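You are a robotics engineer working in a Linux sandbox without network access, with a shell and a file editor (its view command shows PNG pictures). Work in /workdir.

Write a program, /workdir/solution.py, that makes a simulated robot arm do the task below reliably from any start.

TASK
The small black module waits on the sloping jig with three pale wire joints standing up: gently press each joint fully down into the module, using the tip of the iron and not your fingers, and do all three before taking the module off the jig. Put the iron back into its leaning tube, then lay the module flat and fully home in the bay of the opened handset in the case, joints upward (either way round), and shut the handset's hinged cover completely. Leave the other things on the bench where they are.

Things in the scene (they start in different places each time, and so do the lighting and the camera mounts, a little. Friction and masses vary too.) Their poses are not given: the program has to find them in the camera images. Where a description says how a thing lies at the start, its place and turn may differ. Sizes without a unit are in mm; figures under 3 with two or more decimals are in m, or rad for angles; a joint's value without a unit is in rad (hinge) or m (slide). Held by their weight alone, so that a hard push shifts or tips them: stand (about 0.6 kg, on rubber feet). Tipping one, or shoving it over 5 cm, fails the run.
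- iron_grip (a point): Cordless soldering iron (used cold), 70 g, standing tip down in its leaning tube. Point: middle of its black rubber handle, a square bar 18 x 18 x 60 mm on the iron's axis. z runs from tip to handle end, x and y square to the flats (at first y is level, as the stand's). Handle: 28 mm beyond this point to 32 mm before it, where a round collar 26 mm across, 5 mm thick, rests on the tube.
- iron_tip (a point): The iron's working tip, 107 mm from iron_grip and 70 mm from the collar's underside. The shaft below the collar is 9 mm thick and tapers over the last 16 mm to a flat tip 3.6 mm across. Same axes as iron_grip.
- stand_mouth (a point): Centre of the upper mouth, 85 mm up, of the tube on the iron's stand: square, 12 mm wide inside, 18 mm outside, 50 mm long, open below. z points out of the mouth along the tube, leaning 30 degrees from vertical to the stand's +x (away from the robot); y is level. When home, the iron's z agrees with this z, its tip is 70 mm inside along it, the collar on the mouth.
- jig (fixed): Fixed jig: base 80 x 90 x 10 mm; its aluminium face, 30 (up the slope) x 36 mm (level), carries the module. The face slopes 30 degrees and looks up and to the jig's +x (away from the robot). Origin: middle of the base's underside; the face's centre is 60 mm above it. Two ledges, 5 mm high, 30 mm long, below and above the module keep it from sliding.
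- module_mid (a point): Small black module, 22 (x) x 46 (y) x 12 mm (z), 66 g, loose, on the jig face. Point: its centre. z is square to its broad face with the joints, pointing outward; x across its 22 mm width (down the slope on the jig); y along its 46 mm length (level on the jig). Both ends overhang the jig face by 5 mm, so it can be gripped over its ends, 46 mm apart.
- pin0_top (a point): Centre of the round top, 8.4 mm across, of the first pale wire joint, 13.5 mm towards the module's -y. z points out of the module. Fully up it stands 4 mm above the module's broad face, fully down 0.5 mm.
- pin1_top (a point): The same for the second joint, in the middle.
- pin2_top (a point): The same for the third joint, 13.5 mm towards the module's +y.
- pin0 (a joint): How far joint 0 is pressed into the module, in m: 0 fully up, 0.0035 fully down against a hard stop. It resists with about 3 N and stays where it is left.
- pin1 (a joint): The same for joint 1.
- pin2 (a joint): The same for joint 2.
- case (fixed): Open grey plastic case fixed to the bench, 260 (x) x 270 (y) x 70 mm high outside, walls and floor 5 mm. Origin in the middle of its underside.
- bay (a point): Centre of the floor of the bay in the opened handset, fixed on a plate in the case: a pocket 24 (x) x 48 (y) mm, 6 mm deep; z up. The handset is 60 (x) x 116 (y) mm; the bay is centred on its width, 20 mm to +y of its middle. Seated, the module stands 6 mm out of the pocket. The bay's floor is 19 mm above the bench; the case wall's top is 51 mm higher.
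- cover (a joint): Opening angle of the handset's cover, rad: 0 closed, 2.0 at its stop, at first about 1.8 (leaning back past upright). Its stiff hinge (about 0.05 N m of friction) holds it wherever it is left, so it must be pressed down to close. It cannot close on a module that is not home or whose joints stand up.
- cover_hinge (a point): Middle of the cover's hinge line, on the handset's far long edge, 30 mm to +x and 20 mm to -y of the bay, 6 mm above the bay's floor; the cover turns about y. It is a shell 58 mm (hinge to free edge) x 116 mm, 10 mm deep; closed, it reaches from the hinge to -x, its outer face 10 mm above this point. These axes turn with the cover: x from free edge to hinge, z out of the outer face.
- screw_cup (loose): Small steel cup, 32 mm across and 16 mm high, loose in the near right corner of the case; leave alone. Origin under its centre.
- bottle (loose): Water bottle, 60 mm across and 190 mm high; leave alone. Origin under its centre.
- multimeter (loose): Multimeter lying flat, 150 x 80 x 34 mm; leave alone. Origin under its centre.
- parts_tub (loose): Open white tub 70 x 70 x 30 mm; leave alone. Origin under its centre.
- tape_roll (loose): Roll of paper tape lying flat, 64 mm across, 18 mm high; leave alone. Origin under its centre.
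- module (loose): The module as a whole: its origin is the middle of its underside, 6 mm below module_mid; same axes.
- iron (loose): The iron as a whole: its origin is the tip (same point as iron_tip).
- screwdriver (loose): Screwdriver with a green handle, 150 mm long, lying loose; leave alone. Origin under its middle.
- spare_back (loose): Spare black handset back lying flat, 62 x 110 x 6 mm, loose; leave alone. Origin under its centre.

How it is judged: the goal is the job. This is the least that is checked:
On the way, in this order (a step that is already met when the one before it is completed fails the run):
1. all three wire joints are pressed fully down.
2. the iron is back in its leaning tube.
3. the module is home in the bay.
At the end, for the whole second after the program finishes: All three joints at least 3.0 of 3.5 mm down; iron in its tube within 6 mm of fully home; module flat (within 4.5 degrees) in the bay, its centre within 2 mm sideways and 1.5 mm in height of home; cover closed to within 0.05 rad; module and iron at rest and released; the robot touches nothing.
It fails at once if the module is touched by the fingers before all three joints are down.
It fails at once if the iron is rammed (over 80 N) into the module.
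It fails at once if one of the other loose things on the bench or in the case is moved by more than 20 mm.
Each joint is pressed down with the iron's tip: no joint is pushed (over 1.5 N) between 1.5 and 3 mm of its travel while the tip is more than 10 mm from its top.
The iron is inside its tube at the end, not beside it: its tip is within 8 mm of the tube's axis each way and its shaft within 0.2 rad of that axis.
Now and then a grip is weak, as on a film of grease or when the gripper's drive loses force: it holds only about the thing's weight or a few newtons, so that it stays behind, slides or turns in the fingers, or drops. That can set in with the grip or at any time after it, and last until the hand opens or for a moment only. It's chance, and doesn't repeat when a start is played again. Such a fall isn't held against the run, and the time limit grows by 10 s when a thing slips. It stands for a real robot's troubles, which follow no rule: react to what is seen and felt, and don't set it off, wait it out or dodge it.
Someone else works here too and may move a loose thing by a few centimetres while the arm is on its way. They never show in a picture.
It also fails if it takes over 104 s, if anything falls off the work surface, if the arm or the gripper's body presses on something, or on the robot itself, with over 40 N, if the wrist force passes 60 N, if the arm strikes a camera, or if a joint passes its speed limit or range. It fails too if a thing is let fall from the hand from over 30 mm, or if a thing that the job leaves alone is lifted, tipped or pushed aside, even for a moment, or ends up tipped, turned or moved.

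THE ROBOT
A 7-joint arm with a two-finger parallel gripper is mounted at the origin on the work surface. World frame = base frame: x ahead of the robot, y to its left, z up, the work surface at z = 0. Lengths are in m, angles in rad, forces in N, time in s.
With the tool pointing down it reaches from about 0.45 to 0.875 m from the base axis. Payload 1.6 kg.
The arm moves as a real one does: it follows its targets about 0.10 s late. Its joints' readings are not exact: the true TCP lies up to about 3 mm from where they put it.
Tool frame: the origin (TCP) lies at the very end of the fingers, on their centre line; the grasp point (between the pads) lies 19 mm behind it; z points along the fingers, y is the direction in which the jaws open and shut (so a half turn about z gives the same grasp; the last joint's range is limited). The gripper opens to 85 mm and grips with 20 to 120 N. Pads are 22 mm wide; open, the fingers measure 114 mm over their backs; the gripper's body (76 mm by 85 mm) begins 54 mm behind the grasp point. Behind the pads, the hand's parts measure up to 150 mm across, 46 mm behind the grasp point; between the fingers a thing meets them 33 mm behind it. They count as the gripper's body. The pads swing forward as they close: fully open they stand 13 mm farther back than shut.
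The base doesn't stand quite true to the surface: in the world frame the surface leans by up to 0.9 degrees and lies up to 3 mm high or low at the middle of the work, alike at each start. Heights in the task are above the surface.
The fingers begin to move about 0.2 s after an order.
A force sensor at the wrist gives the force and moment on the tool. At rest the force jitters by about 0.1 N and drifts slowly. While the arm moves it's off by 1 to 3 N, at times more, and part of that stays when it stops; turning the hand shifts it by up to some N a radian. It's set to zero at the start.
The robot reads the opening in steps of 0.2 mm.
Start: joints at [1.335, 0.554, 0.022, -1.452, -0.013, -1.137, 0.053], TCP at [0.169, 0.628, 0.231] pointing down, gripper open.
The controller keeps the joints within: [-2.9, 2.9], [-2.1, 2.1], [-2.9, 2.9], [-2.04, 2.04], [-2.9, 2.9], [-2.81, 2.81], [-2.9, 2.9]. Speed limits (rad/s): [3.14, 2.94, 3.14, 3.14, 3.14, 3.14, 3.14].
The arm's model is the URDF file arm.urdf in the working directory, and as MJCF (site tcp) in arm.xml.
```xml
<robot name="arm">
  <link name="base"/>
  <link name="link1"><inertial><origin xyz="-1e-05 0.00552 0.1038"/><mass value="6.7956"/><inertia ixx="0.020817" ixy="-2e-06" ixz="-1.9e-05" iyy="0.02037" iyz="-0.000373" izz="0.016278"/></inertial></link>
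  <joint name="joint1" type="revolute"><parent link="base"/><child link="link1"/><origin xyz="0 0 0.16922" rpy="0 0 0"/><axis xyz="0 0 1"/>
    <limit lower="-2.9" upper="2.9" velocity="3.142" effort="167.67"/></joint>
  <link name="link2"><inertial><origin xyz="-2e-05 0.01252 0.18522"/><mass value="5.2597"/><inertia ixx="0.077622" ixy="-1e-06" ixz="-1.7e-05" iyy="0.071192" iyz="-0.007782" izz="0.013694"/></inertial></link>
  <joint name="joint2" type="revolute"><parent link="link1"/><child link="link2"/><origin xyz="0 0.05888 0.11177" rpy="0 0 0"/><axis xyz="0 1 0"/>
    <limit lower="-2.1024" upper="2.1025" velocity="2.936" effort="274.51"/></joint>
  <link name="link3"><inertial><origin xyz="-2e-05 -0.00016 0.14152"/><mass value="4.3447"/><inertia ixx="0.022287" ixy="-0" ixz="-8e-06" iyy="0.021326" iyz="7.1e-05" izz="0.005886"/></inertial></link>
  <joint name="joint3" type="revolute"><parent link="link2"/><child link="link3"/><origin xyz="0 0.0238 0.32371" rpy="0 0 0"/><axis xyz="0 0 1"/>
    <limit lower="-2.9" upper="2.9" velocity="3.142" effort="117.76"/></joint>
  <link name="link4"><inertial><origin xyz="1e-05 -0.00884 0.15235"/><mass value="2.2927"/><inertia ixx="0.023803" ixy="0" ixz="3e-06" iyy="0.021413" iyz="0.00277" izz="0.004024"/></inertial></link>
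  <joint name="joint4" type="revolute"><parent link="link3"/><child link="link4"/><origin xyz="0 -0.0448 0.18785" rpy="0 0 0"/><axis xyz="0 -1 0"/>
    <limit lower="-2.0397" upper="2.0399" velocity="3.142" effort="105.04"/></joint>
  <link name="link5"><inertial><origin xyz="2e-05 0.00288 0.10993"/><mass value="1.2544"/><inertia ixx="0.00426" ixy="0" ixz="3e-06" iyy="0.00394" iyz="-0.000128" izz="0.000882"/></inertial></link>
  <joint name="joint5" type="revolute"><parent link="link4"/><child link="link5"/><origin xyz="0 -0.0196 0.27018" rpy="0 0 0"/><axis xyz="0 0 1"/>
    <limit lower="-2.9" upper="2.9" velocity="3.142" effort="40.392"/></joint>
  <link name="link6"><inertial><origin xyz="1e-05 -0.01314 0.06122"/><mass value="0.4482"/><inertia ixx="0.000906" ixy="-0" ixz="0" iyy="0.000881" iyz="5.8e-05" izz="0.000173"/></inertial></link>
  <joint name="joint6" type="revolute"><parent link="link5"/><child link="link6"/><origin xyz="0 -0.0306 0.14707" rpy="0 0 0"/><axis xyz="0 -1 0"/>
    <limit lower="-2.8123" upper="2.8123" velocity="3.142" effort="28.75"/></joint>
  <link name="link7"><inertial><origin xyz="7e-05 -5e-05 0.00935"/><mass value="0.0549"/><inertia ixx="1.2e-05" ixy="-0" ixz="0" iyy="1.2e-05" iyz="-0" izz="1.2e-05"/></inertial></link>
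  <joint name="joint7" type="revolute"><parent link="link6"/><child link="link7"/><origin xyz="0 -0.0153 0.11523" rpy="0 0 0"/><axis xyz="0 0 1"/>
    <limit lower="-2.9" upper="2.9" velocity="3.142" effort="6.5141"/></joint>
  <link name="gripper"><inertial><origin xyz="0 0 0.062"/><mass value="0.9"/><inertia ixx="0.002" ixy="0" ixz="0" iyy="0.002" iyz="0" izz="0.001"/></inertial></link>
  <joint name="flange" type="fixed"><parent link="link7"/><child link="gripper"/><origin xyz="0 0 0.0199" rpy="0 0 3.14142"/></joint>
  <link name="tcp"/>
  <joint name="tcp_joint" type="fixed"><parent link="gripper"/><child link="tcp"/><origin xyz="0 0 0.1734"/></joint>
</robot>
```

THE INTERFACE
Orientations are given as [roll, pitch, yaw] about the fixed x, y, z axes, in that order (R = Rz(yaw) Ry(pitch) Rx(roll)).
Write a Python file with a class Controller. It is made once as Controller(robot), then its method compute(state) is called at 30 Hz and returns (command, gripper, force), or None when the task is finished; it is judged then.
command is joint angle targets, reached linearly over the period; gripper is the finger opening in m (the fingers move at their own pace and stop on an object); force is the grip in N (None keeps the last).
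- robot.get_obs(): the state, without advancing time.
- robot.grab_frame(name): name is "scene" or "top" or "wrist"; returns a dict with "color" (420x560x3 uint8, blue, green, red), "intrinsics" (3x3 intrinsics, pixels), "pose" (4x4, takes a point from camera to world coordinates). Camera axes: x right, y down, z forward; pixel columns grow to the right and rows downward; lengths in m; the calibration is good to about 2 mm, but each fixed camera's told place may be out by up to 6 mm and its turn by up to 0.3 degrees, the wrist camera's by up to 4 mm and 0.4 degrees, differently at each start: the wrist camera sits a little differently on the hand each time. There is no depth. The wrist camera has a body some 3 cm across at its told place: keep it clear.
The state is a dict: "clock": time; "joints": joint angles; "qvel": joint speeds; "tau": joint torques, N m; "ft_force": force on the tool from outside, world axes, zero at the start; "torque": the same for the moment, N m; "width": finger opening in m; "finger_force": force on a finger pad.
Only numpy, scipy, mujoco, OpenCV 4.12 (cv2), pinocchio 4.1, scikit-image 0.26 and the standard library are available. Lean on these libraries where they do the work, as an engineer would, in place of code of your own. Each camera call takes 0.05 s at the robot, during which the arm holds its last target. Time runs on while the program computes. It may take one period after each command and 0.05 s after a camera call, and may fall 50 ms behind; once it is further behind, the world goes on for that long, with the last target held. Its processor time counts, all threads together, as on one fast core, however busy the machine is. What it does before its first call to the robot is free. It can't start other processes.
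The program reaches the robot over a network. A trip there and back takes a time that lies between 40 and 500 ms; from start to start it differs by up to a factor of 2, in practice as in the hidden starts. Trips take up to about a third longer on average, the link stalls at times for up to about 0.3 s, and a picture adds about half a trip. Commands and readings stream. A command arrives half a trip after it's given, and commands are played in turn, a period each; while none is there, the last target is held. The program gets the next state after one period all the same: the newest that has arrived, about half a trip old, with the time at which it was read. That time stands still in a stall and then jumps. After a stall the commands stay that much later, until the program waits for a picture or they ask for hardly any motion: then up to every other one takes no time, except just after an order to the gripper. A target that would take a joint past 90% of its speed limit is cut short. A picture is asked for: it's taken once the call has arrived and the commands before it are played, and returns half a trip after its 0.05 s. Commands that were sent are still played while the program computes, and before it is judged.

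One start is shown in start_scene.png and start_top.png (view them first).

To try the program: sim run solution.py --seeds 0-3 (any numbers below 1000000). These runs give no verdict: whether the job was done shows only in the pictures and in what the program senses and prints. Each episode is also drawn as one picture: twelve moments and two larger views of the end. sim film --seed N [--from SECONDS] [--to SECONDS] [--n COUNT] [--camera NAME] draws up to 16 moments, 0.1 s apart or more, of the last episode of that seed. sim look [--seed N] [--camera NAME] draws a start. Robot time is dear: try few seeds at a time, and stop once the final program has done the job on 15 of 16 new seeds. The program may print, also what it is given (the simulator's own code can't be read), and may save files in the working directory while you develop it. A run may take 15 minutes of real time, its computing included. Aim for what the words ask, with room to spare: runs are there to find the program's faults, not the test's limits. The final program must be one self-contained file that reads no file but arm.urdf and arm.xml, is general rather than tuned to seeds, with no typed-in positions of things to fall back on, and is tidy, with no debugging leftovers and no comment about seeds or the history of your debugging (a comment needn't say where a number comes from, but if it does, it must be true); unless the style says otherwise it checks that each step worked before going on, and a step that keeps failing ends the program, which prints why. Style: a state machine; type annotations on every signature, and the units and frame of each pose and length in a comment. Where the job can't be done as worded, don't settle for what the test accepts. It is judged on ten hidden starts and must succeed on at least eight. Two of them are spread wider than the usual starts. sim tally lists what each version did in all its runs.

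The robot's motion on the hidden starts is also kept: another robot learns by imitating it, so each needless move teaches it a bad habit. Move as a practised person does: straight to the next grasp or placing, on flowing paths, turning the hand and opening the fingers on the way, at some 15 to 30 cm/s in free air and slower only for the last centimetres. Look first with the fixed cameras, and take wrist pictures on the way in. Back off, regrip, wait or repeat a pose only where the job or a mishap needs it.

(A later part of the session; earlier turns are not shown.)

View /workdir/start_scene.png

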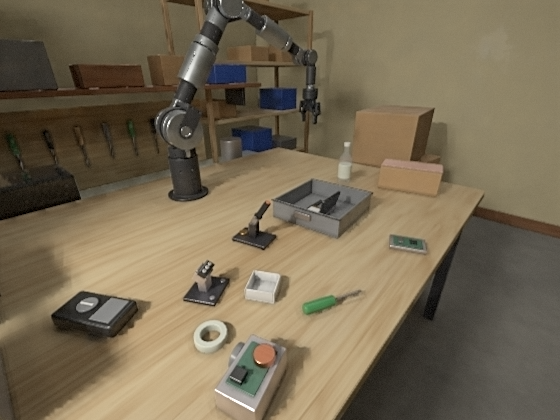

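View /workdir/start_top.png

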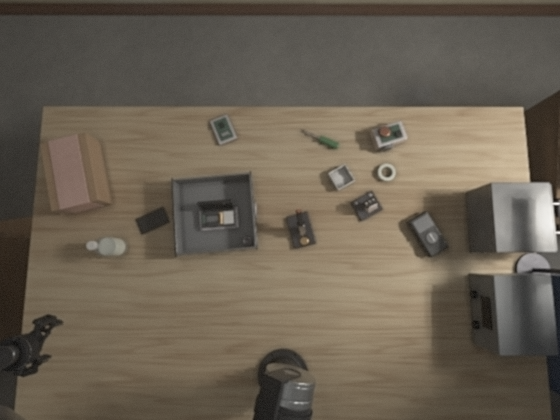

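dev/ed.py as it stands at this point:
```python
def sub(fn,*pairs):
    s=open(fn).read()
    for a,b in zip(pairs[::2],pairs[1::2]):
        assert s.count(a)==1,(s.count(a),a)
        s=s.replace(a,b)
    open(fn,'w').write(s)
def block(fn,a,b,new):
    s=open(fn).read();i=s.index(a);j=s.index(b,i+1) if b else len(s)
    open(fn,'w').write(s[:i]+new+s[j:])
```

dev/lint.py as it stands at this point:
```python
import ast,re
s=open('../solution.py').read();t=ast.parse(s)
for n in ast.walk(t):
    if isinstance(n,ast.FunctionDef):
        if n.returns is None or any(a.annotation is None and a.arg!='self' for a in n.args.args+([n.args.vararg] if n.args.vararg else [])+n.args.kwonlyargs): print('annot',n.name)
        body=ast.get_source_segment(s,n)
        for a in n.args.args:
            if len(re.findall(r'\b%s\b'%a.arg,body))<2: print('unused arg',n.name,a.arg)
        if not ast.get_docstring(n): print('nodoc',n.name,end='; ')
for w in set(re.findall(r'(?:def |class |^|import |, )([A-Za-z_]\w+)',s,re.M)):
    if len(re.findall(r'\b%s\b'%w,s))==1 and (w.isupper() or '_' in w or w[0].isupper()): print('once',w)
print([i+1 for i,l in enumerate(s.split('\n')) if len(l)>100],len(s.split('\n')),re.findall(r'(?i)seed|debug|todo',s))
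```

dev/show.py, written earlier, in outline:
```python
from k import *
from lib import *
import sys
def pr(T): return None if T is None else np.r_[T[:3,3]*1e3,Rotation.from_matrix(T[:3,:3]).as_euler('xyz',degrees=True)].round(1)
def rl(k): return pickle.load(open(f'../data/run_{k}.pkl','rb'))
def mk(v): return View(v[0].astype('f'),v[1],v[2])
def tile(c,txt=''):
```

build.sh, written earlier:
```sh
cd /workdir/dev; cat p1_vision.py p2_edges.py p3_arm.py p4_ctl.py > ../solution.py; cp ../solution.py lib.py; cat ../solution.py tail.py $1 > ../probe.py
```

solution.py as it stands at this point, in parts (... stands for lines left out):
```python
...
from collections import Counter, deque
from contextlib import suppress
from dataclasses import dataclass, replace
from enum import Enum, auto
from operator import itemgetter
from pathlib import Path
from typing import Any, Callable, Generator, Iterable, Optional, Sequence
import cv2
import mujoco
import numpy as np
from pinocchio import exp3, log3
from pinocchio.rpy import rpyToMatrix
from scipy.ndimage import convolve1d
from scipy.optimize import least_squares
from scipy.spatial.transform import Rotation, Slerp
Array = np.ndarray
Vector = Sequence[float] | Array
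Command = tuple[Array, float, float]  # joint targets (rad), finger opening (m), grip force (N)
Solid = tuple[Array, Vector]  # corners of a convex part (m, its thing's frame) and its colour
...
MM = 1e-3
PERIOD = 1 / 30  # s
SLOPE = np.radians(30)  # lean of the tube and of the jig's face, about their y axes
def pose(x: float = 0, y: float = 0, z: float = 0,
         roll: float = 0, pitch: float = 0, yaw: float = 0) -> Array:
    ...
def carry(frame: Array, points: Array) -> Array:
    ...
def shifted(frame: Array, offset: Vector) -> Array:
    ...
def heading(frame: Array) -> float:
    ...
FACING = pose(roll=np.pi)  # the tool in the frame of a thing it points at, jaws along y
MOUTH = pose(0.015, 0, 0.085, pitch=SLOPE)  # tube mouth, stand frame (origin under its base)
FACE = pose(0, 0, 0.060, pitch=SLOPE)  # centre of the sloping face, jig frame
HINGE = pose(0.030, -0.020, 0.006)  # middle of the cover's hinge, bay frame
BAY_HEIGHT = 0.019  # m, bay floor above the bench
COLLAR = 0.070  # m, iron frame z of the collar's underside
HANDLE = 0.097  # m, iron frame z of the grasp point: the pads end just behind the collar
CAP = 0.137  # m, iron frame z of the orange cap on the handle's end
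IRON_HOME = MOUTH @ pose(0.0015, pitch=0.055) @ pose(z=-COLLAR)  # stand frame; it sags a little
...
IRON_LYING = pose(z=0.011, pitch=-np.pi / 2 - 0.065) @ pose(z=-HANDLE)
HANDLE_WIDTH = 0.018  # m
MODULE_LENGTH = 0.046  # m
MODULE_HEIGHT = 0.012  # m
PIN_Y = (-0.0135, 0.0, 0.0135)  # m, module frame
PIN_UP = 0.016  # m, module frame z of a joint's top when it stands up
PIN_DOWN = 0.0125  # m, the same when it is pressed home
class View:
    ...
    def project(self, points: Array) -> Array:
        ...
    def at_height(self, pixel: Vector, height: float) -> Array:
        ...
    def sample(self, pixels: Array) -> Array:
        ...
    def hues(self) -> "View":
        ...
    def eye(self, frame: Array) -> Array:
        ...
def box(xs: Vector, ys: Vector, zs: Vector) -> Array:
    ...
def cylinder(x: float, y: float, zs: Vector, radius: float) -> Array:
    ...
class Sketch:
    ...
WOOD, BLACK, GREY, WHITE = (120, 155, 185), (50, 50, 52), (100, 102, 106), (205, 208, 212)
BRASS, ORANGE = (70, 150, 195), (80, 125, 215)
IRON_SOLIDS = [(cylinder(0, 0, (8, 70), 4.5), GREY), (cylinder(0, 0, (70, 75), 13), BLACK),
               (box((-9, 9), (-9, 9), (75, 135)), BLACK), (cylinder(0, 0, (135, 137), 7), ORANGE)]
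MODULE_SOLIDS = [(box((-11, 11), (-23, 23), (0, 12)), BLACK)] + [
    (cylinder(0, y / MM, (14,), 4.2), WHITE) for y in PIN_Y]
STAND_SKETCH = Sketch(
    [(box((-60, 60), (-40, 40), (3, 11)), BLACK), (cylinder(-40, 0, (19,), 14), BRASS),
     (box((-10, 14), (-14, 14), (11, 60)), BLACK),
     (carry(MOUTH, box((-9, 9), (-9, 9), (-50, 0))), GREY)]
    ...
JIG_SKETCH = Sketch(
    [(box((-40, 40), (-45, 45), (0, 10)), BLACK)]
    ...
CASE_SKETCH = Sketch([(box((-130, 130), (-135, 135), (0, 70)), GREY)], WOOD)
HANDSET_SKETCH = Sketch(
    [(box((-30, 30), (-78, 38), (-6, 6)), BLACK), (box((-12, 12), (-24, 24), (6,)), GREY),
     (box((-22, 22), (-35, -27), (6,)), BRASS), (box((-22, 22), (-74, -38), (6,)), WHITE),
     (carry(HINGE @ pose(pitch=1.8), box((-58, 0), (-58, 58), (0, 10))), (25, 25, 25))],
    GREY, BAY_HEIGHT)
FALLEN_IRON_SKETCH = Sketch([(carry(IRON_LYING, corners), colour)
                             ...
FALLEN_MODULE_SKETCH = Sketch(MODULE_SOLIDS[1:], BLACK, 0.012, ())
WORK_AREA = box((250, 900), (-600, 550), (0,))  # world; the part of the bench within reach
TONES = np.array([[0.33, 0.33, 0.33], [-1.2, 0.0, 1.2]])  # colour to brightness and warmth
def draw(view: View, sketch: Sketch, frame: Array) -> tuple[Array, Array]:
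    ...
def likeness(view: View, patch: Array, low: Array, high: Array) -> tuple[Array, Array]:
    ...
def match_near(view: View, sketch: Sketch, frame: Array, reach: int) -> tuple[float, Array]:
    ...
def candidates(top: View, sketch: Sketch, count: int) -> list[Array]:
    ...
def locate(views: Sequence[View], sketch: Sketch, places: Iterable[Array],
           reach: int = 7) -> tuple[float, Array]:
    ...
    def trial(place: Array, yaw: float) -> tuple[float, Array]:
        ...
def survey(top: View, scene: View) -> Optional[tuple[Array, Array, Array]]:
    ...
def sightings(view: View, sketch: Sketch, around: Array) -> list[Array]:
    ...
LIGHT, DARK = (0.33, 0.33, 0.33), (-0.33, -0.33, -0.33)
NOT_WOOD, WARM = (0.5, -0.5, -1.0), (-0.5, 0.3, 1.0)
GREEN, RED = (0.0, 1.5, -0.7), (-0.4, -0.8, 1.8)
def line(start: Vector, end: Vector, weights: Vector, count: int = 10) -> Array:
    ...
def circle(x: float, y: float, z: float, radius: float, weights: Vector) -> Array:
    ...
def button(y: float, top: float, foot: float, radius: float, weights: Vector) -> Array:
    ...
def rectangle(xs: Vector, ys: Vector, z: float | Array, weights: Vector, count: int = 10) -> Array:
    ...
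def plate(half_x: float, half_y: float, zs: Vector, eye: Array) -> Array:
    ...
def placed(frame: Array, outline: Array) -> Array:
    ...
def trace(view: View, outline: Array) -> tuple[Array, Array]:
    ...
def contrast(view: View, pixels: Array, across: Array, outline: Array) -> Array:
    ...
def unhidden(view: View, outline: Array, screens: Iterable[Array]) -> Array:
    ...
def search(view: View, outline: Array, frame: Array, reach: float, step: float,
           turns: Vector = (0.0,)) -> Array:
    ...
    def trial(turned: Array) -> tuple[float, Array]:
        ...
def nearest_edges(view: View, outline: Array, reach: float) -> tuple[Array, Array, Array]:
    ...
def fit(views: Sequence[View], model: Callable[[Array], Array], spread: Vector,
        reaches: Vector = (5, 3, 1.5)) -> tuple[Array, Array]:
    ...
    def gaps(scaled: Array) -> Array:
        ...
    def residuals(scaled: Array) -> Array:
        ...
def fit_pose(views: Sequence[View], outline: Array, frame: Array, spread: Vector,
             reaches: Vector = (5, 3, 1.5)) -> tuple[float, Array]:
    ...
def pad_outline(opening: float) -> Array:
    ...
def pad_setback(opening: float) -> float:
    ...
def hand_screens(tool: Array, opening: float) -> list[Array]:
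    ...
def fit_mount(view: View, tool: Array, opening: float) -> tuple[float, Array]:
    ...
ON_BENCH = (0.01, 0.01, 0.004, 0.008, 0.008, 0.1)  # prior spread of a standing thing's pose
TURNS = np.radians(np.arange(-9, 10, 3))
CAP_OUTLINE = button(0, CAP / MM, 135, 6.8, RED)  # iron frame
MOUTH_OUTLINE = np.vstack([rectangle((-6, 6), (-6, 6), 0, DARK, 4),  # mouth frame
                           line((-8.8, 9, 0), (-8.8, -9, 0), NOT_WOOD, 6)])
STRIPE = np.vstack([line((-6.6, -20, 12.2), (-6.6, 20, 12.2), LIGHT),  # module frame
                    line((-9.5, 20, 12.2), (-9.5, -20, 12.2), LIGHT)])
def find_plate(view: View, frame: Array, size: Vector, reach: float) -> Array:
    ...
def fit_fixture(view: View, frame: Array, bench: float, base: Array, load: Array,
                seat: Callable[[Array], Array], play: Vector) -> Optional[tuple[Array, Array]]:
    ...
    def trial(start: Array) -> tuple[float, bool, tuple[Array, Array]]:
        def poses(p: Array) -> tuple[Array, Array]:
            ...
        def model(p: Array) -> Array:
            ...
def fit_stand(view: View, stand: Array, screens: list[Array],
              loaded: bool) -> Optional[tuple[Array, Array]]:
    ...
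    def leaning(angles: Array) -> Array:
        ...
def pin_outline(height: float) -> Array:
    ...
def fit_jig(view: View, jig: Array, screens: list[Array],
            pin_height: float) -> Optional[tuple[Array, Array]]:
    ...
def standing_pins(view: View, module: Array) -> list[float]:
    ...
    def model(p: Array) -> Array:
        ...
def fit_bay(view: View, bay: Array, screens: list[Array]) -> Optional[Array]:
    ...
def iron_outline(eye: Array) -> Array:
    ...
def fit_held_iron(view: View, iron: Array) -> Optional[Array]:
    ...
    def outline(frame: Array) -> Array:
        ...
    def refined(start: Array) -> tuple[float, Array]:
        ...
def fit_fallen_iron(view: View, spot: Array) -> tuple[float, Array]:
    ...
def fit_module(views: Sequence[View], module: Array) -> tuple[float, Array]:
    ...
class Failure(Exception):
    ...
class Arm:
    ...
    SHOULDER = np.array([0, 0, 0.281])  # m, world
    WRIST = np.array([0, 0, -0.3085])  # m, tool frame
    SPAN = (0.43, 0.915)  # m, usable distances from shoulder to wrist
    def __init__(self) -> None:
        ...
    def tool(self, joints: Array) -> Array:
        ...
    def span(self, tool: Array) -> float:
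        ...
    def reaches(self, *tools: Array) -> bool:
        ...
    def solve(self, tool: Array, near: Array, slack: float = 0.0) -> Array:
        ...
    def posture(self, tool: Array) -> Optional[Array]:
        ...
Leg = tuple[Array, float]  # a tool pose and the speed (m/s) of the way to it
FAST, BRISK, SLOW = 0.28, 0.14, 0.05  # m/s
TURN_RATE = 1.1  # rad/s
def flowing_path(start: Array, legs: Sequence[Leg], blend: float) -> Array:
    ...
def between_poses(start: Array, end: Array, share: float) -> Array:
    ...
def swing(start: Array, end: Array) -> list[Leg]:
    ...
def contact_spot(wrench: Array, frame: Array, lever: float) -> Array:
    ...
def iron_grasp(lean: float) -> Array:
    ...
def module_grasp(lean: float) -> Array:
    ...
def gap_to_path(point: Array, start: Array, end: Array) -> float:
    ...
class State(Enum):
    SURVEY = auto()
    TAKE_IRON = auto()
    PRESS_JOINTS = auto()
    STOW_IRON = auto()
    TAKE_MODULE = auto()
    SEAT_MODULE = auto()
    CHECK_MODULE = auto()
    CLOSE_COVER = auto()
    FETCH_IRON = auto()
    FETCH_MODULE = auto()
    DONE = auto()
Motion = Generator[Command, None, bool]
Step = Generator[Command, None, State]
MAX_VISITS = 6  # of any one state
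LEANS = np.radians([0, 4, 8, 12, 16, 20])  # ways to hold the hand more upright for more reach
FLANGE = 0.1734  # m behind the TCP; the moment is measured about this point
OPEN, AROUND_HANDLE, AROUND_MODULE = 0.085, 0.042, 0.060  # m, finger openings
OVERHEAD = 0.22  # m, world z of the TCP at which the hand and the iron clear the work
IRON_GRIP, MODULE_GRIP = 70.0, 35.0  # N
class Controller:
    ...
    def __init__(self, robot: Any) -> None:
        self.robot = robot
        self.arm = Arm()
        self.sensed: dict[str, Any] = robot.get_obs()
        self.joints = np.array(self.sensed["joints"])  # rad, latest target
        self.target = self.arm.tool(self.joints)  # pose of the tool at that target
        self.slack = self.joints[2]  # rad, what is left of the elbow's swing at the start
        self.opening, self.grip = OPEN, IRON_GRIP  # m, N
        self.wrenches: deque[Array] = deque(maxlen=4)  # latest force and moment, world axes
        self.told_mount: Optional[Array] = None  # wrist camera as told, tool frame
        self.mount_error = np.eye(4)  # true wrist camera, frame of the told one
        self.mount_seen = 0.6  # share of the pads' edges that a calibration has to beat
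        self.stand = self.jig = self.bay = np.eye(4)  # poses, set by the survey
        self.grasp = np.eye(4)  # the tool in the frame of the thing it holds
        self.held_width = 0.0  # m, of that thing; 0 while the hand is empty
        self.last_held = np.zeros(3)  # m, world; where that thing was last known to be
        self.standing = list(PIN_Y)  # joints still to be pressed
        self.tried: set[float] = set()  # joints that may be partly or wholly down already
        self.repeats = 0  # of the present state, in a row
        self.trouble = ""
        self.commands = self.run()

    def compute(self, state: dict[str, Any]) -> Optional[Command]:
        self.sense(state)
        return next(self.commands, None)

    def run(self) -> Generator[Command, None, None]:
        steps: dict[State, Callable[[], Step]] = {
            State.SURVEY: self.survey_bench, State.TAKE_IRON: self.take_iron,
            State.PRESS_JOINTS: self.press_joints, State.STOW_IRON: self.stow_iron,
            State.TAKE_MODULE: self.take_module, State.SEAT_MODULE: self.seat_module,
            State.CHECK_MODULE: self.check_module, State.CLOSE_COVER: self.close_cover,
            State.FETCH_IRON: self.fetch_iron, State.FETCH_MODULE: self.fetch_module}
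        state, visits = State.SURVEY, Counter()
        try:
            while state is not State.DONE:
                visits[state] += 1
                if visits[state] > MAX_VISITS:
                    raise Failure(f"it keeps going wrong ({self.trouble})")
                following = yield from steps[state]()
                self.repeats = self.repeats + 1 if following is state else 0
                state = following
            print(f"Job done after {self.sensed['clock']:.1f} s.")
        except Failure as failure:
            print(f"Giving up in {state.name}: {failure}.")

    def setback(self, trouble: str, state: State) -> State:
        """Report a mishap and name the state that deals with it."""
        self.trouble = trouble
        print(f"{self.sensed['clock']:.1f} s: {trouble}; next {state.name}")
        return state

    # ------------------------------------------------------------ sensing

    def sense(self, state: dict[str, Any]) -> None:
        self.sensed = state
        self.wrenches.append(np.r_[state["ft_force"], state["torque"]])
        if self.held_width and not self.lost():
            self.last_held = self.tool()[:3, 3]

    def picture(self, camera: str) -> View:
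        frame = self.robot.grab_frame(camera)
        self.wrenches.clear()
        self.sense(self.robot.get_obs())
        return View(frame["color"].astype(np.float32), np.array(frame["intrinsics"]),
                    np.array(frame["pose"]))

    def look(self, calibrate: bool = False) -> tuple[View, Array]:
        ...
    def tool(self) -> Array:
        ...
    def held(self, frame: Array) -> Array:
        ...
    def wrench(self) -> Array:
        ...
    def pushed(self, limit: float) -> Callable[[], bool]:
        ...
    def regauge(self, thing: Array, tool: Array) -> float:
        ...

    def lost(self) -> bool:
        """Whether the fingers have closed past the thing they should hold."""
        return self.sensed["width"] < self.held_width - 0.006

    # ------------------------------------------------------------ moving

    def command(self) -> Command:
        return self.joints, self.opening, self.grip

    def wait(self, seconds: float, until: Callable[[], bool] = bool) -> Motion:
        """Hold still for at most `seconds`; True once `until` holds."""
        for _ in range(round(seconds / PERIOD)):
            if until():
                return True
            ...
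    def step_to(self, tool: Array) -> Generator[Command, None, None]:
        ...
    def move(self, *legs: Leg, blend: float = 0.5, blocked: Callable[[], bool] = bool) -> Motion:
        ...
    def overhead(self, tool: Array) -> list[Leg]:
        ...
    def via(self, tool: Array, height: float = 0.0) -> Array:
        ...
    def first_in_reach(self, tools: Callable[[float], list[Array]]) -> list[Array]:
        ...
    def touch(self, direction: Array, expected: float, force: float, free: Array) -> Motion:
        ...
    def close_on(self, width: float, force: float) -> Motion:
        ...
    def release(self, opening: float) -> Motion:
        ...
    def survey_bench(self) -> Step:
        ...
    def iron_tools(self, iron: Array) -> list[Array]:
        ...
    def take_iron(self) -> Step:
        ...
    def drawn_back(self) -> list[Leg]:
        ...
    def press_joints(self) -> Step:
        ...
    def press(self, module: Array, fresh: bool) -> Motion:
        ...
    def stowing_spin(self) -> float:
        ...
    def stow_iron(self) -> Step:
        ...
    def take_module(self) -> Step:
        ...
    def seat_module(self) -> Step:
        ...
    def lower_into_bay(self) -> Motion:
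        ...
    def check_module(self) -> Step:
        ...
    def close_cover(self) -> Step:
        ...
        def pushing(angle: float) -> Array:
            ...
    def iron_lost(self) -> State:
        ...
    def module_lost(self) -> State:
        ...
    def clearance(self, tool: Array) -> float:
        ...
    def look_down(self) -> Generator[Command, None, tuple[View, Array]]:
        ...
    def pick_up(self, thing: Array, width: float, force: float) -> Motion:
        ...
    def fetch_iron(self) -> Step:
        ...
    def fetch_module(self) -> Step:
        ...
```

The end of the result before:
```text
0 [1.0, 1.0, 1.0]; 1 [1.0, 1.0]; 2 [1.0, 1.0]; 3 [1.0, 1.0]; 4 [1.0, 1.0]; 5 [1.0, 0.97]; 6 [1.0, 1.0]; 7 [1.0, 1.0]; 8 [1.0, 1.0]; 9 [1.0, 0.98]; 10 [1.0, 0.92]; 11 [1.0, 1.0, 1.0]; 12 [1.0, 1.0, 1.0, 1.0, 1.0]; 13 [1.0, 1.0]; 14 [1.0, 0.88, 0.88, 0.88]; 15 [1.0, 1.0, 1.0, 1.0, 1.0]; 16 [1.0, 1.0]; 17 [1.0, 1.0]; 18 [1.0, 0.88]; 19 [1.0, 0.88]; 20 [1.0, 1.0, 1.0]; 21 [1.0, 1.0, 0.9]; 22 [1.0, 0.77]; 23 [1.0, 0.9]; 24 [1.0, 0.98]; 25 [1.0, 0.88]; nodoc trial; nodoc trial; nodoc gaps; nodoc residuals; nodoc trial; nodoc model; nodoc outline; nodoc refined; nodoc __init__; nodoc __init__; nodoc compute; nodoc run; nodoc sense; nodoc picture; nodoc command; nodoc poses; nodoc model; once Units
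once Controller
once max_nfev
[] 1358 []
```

```bash
cd /workdir/dev && export OMP_NUM_THREADS=1 OPENBLAS_NUM_THREADS=1; cat > e4.py <<'E'
from ed import *
sub('p4_ctl.py',
'''-> Optional[Command]:
''','''-> Optional[Command]:
        """The next command, or None once the job is done or given up."""
''',
'''    def run(self) -> Generator[Command, None, None]:
''','''    def run(self) -> Generator[Command, None, None]:
        """Go from state to state until the job is done or one of them keeps failing."""
''',
'''    def sense(self, state: dict[str, Any]) -> None:
''','''    def sense(self, state: dict[str, Any]) -> None:
        """Take in the robot's latest readings."""
''',
'''    def picture(self, camera: str) -> View:
''','''    def picture(self, camera: str) -> View:
        """A picture from the named camera, with its calibration as told."""
''',
'''    def command(self) -> Command:
''','''    def command(self) -> Command:
        """The present targets of the arm and the fingers."""
''',
'# joints still to be pressed','# m, module frame y of the joints still to be pressed',
'# joints that may be partly or wholly down already','# the same for joints that may be down already')
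E
python e4.py && sh build.sh && python lint.py | tail -1; cd ..; sim run solution.py --seeds 100-103
```

```text
[] 1363 []
seed 100: ran (36.63 s, 1.14 s of it while the program computed)
  peaks (forces smoothed over 0.04 s; joint_speed as a share of its limit): {'wrist_N': 15.69, 'joint_speed': 0.22}
  printed:
    Job done after 35.2 s.
seed 101: ran (35.99 s, 1.07 s of it while the program computed)
  peaks (forces smoothed over 0.04 s; joint_speed as a share of its limit): {'wrist_N': 14.04, 'joint_speed': 0.26}
  printed:
    Job done after 34.6 s.
seed 102: ran (37.15 s, 1.38 s of it while the program computed)
  peaks (forces smoothed over 0.04 s; joint_speed as a share of its limit): {'wrist_N': 15.04, 'joint_speed': 0.24}
  printed:
    Job done after 35.6 s.
seed 103: ran (43.57 s, 0.97 s of it while the program computed)
  peaks (forces smoothed over 0.04 s; joint_speed as a share of its limit): {'wrist_N': 18.44, 'joint_speed': 0.36}
  printed:
    34.5 s: the module catches on the bay's rim; next SEAT_MODULE
    Job done after 42.1 s.
seed 100 drawn, picture: /workdir/pics/film_48_100.png
seed 101 drawn, picture: /workdir/pics/film_48_101.png
seed 102 drawn, picture: /workdir/pics/film_48_102.png
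seed 103 drawn, picture: /workdir/pics/film_48_103.png
4 run
```

View /workdir/pics/film_48_103.png

```bash
cd /workdir; sim film --seed 103 --from 20 --to 39 --n 16 --camera wrist
```

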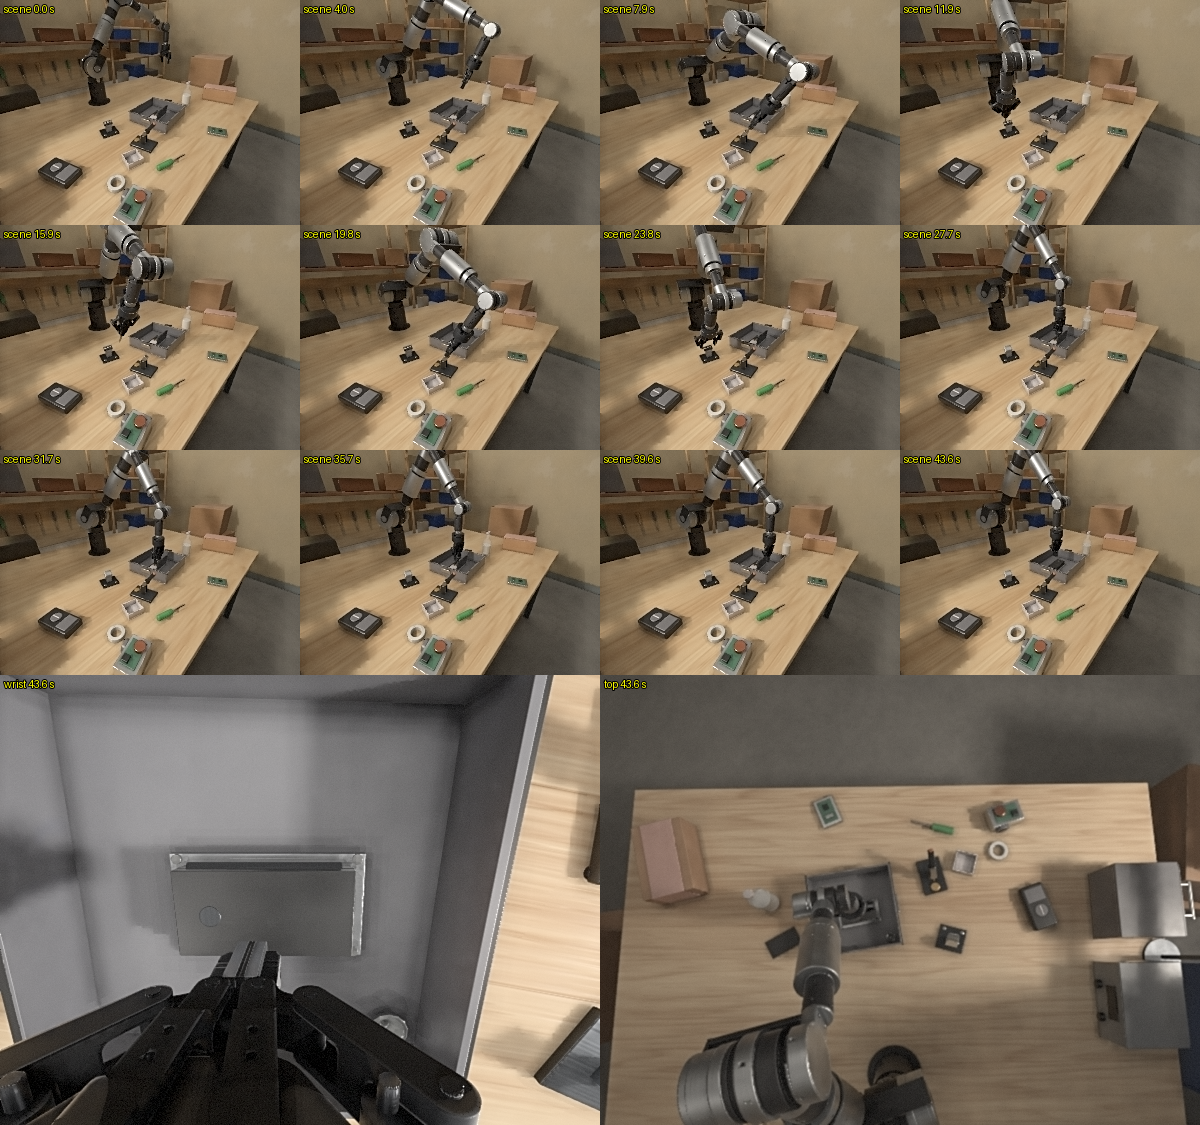

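```text
picture: /workdir/pics/part_0_103.png
```

View /workdir/pics/part_0_103.png

```bash
cd /workdir; sim run probe.py --seeds 103
```

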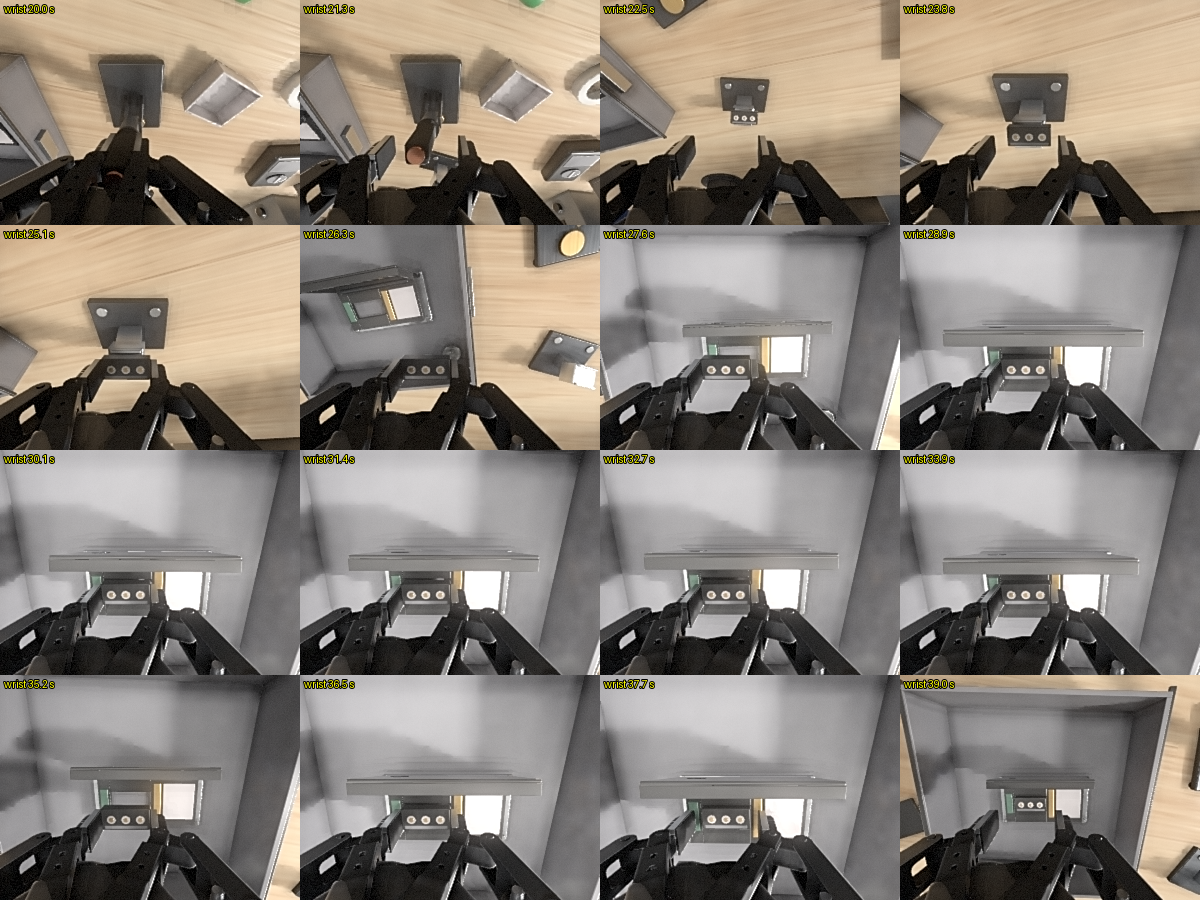

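```text
seed 103: ran (44.15 s, 0.9 s of it while the program computed)
  peaks (forces smoothed over 0.04 s; joint_speed as a share of its limit): {'wrist_N': 18.23, 'joint_speed': 0.36}
  printed:
        mount 1.00 [-1.2 -1.3  0.2 -0.   0.  -0.1]
        fit_stand [-5.4 -9.8  3.6 -0.3  0.6 -0.4] [-0.   0.   0.   0.1  0.   0. ] z 3.6
        fit_held_iron [-0.4  0.2  0.  -0.   0.5  0. ]  z 122.4
        fit_jig [ -1.8 -10.3   4.1  -0.1   0.1   1.6] [ 0.7 -1.4  0.  -0.   0.  -0.1] z 4.1
        press True [  0.18 -13.55  13.04] t 11.6
        press True [ 0.13  0.08 12.96] t 13.2
        press True [ 0.13 13.78 12.91] t 14.8
        fit_held_iron [ 0.   0.1 -0.5 -0.  -0.1  0. ]  z 122.4
        fit_stand [ 0.6 -0.   0.7  0.  -0.3  0.2] [-1.5  0.  69.9  0.  -3.2  0. ] z 4.4
        touch True [  0.06   0.02 -71.69] t 20.4
        fit_jig [ 0.6 -0.1 -0.1 -0.1  0.2  0.1] [ 0.6 -1.4 -0.  -0.   0.  -0.3] z 4.0
        fit_module [ 0.2  0.3 -0.3  0.  -0.1 -0. ] seen 1.00 z 54.1
        fit_bay [-5.8 -9.7  0.2  0.2  0.4  1.4]  z 19.2
        touch True [ 0.27 -0.56  3.97] t 28.7
        touch True [1.44 0.17 4.29] t 30.4
        touch True [ 0.02 -1.48  4.42] t 32.1
        touch True [ 1.65 -1.65  4.45] t 33.9
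    34.5 s: the module catches on the bay's rim; next SEAT_MODULE
        fit_module [ 0.   0.  -0.1  0.  -0.1 -0.1] seen 1.00 z 53.5
        fit_bay [-0.   0.1 -0.1  0.4  0.  -0.2]  z 19.2
        touch True [ 0.26 -0.07  0.43] t 37.3
        fit_bay [-0.5 -0.1 -0.   0.1  0.6  0.1]  z 19.1
        fit_module [ 0.5 -0.4 -0.1 -0.  -0.  -0.4] seen 1.00 z 19.0
        touch True [-34.43   0.01  11.27] t 41.6
    Job done after 42.4 s.
        saved 26
seed 103 drawn, picture: /workdir/pics/film_49_103.png
1 run
```

```bash
cd /workdir/dev; python -c "
from show import *
trace_(26,'lower_into',3)"
```

```text
move/step_to 27.34 [-0.   0.1  0.2] [ 0.3 -0.3 -0.8] [-0.4  0.6 -0.8] 44.9 36
move/step_to 27.45 [-0.2  1.3  3.2] [ 0.4 -0.2 -0.9] [-0.5  0.4 -0.9] 44.9 36
move/step_to 27.55 [-0.7  4.   9.8] [ 0.5 -0.2 -0.7] [-0.6  0.2 -1. ] 44.9 36
move/step_to 27.65 [-1.3  6.9 17.2] [0.4 0.3 1.2] [-0.5 -0.1 -0.9] 44.9 36
move/step_to 27.75 [-1.7  9.2 22.9] [-0.1  1.8  6.8] [-0.3  0.4 -0.7] 44.9 36
move/step_to 27.85 [-1.8 10.  24.8] [-1.2  5.  14.9] [-0.2  0.  -0.9] 44.9 36
ouch/step_to 27.95 [-1.8 10.  24.9] [-2.2  8.3 22. ] [-0.7  0.4 -0.1] 44.9 36
ouch/step_to 28.04 [-1.8 10.  26.1] [-2.6  9.9 25.4] [-0.6  0.8 -0.2] 44.9 36
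ouch/step_to 28.14 [-1.9 10.  27.3] [-2.4 10.1 25.7] [-0.4  0.4 -0.8] 44.9 36
ouch/step_to 28.25 [-1.9 10.  27.9] [-1.9 10.  25.7] [-0.4  0.3 -1.2] 44.9 36
ouch/step_to 28.36 [-1.9 10.  28.4] [-1.4 10.2 26.2] [-0.1  0.5 -0.7] 44.9 36
ouch/step_to 28.45 [-1.9 10.  29.4] [-1.5 10.4 27.2] [-0.3  0.3 -0.5] 44.9 36
ouch/step_to 28.55 [-1.9 10.  30.1] [-1.6 10.5 27.9] [-0.4  0.3 -1. ] 44.9 36
ouch/step_to 28.65 [-1.9 10.  31. ] [-1.5 10.6 28.8] [-0.4  0.3 -2.5] 44.9 36
nto_bay/wait 28.75 [-1.9 10.  29.5] [-1.7 10.4 29.6] [-0.1 -0.9 -1.9] 44.9 36
nto_bay/wait 28.85 [-1.9 10.  29.5] [-1.9 10.3 30.6] [-0.1 -0.1 -0.8] 44.9 36
move/step_to 28.95 [-1.9 10.  29.2] [-1.9 10.3 30.6] [-0.4  0.1 -0.9] 44.9 36
move/step_to 29.05 [-1.9 10.  27.2] [-2.1 10.3 30.4] [-0.4  0.4 -0.9] 44.9 36
move/step_to 29.16 [-1.9 10.  26.5] [-2.2 10.3 29.9] [-0.3  0.5 -0.8] 44.9 36
nto_bay/wait 29.25 [-1.9 10.  26.5] [-2.3 10.4 28.6] [-0.6  0.5 -1.1] 44.9 36
move/step_to 29.35 [-1.8 10.  26.4] [-2.  10.6 26.7] [-0.5  0.4 -0.8] 44.9 36
move/step_to 29.45 [-1.3 10.  25.8] [-2.  10.3 26.2] [-0.5  0.4 -1. ] 44.9 36
move/step_to 29.55 [-0.6 10.  25. ] [-2.  10.  26.2] [-0.3  0.3 -1. ] 44.9 36
ouch/step_to 29.65 [-0.4 10.  25.3] [-2.3  9.5 26.3] [-0.4  0.4 -0.8] 44.9 36
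ouch/step_to 29.76 [-0.4 10.  26.5] [-1.7  9.2 25.7] [-0.4  0.5 -1.3] 44.9 36
ouch/step_to 29.85 [-0.5 10.  27.4] [-0.8  9.3 25.2] [-0.3  0.5 -1.2] 44.9 36
ouch/step_to 29.95 [-0.5 10.  27.5] [-0.8  9.5 25.3] [-0.6  0.6 -1.2] 44.9 36
ouch/step_to 30.05 [-0.5 10.  28.5] [-0.5  9.6 26.3] [-0.5  0.7 -0.6] 44.9 36
ouch/step_to 30.14 [-0.5  9.9 29.3] [-0.6  9.5 27.1] [-0.5  0.4 -0.6] 44.9 36
ouch/step_to 30.26 [-0.5  9.9 30.2] [-0.5  9.3 28. ] [-0.3  0.5 -0.6] 44.9 36
ouch/step_to 30.35 [-0.5  9.9 29.4] [-0.5  9.7 28.9] [-0.8 -0.4 -4.4] 44.9 37
nto_bay/wait 30.45 [-0.5  9.9 29.4] [-0.2  9.9 29.2] [ -3.1  -1.4 -13.9] 44.9 38
nto_bay/wait 30.55 [-0.5  9.9 29.4] [-0.  10.  29.3] [ -3.8  -1.3 -16.7] 44.9 38
move/step_to 30.65 [-0.5  9.9 28.6] [-0.  10.1 29.3] [ -3.8  -1.3 -16.6] 44.9 38
move/step_to 30.75 [-0.5  9.9 26.7] [-0.  10.  29.3] [ -3.7  -1.3 -16.7] 44.9 38
nto_bay/wait 30.86 [-0.5  9.9 26.4] [ 0.1 10.  29. ] [-1.6 -0.3 -7.9] 44.9 37
nto_bay/wait 30.95 [-0.5  9.9 26.4] [-0.  10.1 28.2] [-0.3  0.7 -0.8] 44.9 36
move/step_to 31.05 [-0.5 10.  26.4] [-0.1 10.3 27. ] [-0.4  0.5 -1.1] 44.9 36
move/step_to 31.16 [-1.  10.5 25.8] [-0.  10.3 26.6] [-0.4  0.4 -1. ] 44.9 36
move/step_to 31.25 [-1.7 11.3 25. ] [-0.  10.1 26.5] [-0.2  0.4 -0.9] 44.9 36
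ouch/step_to 31.35 [-1.8 11.4 25.3] [-0.2 10.1 26.2] [-0.3  0.1 -0.9] 44.9 36
ouch/step_to 31.45 [-1.8 11.4 26.5] [-1.  10.7 25.5] [-0.4  0.2 -0.9] 44.9 36
ouch/step_to 31.55 [-1.8 11.4 27.2] [-1.4 11.8 24.9] [-0.4  0.3 -0.8] 44.9 36
ouch/step_to 31.65 [-1.8 11.4 27.3] [-1.6 12.  25.1] [-0.4  0.6 -1.1] 44.9 36
ouch/step_to 31.76 [-1.8 11.4 28.3] [-1.6 11.9 26.2] [ 0.1  0.6 -1.3] 44.9 36
ouch/step_to 31.86 [-1.8 11.4 29.1] [-1.8 11.7 26.9] [-0.4  0.5 -0.9] 44.9 36
ouch/step_to 31.95 [-1.8 11.4 29.7] [-1.7 11.5 27.5] [-0.3 -0.  -1. ] 44.9 36
ouch/step_to 32.05 [-1.8 11.4 30.9] [-1.8 11.4 28.7] [-0.3  0.3 -0.9] 44.9 36
nto_bay/wait 32.15 [-1.8 11.4 29.4] [-1.8 11.5 29. ] [ -1.7  -0.6 -13.3] 44.9 37
nto_bay/wait 32.25 [-1.8 11.4 29.4] [-1.8 11.5 29.2] [ -2.4  -1.8 -20.4] 44.9 38
move/step_to 32.35 [-1.8 11.4 29. ] [-1.8 11.5 29.2] [ -2.3  -1.4 -18.4] 44.9 38
move/step_to 32.45 [-1.8 11.4 27.1] [-1.8 11.5 29.2] [ -2.5  -1.4 -18.3] 44.9 38
move/step_to 32.55 [-1.8 11.4 26.4] [-1.8 11.5 29.1] [ -2.3  -1.2 -16. ] 44.9 38
nto_bay/wait 32.65 [-1.8 11.4 26.4] [-1.8 11.5 28.6] [-0.5  0.4 -0.5] 44.9 36
nto_bay/wait 32.74 [-1.8 11.4 26.4] [-2.1 11.6 27.6] [-0.3  0.6 -0.9] 44.9 36
move/step_to 32.85 [-1.7 11.4 26.2] [-2.  11.2 26.9] [-0.3  0.3 -0.7] 44.9 36
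move/step_to 32.95 [-1.  11.4 25.5] [-2.1 10.9 26.7] [-0.3  0.3 -0.7] 44.9 36
move/step_to 33.06 [-0.4 11.4 24.9] [-2.1 11.  26.6] [-0.5  0.6 -0.9] 44.9 36
ouch/step_to 33.15 [-0.4 11.4 25.7] [-2.1 11.2 26.2] [-0.6  0.4 -0.9] 44.9 36
ouch/step_to 33.25 [-0.4 11.4 26.9] [-1.6 11.3 25.5] [-0.6  0.2 -0.6] 44.9 36
ouch/step_to 33.35 [-0.4 11.4 27.4] [-0.9 11.4 25.1] [-0.3  0.3 -1. ] 44.9 36
ouch/step_to 33.44 [-0.4 11.4 27.6] [-0.7 11.4 25.4] [-0.6  0.4 -1.2] 44.9 36
ouch/step_to 33.55 [-0.4 11.3 28.8] [-0.5 11.4 26.7] [-0.4  0.4 -0.9] 44.9 36
ouch/step_to 33.64 [-0.4 11.3 29.5] [-0.5 11.3 27.3] [-0.6  0.6 -1. ] 44.9 36
ouch/step_to 33.75 [-0.4 11.3 30.4] [-0.3 11.2 28.2] [-0.4  0.6 -1. ] 44.9 36
nto_bay/wait 33.85 [-0.4 11.3 29.3] [-0.2 11.6 28.9] [ -1.9  -1.4 -13. ] 44.9 37
nto_bay/wait 33.95 [-0.4 11.3 29.3] [ 0.4 11.8 29. ] [ -2.4  -1.1 -17.2] 44.9 38
move/step_to 34.06 [-0.4 11.3 29.3] [ 0.6 11.9 29. ] [ -2.2  -0.7 -16.6] 44.9 38
move/step_to 34.15 [-0.4 11.3 27.8] [ 0.6 11.9 29. ] [ -2.3  -0.8 -16.6] 44.9 38
move/step_to 34.26 [-0.4 11.3 26.4] [ 0.6 11.9 29. ] [ -2.2  -0.7 -16.2] 44.9 38
nto_bay/wait 34.36 [-0.4 11.3 26.3] [ 0.6 11.9 28.6] [-0.4  0.2 -0.8] 44.9 36
nto_bay/wait 34.45 [-0.4 11.3 26.3] [ 0.2 12.  27.6] [-0.2  0.3 -1. ] 44.9 36
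move/step_to 35.51 [-5.6 10.2 -0.4] [-5.5 10.  -1.1] [-0.4  0.5 -0.6] 44.9 36
move/step_to 35.61 [-5.1 10.2  2.8] [-5.5 10.1 -1.1] [-0.5  0.4 -0.9] 44.9 36
move/step_to 35.72 [-4.1 10.1  9.9] [-5.7 10.2 -0.7] [-0.4  0.6 -1.4] 44.9 36
move/step_to 35.82 [-2.9 10.  17.7] [-5.6 10.2  1.2] [-0.4  0.6 -1.2] 44.9 36
move/step_to 35.91 [-2.1 10.  23.3] [-5.   9.6  6.6] [-0.3  0.9 -1.5] 44.9 36
move/step_to 36.01 [-1.9 10.  24.8] [-4.6  9.8 14.9] [ 0.4  0.7 -0.6] 44.9 36
ouch/step_to 36.11 [-1.8 10.  24.9] [-3.7 10.6 22.2] [-0.2 -0.1 -0.7] 44.9 36
ouch/step_to 36.21 [-1.9 10.  26.1] [-3.2 10.7 25.6] [-0.6  0.3 -0.5] 44.9 36
ouch/step_to 36.31 [-1.9 10.  27.3] [-2.6 10.4 25.8] [-0.5  0.3 -1.2] 44.9 36
ouch/step_to 36.42 [-1.9  9.9 28. ] [-2.  10.2 25.8] [-0.3  0.1 -0.9] 44.9 36
ouch/step_to 36.51 [-1.9  9.9 28.3] [-1.5  9.9 26.1] [-0.5  0.3 -1. ] 44.9 36
ouch/step_to 36.61 [-1.9  9.9 29.5] [-1.5  9.8 27.3] [-0.5 -0.1 -0.7] 44.9 36
ouch/step_to 36.71 [-1.9  9.9 30.2] [-1.7  9.8 28. ] [-0.2  0.2 -0.9] 44.9 36
ouch/step_to 36.81 [-1.9  9.9 31. ] [-1.6  9.7 28.8] [-0.7  0.  -0.9] 44.9 36
ouch/step_to 36.91 [-1.9  9.9 32.1] [-1.6 10.2 29.9] [-0.4  0.2 -0.6] 44.9 36
ouch/step_to 37.01 [-1.9  9.9 32.9] [-1.6 10.2 30.7] [-0.2  0.3 -1. ] 44.9 36
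ouch/step_to 37.06 [-1.9  9.9 33.3] [-1.6 10.2 31.1] [-0.5  0.5 -1. ] 44.9 36
ouch/step_to 37.22 [-1.9  9.9 33.6] [-1.6 10.  32.5] [-0.4  0.5 -1. ] 44.9 36
ouch/step_to 37.31 [-1.9  9.9 33.5] [-1.7  9.9 33. ] [-1.1 -0.4 -8. ] 44.9 40
```

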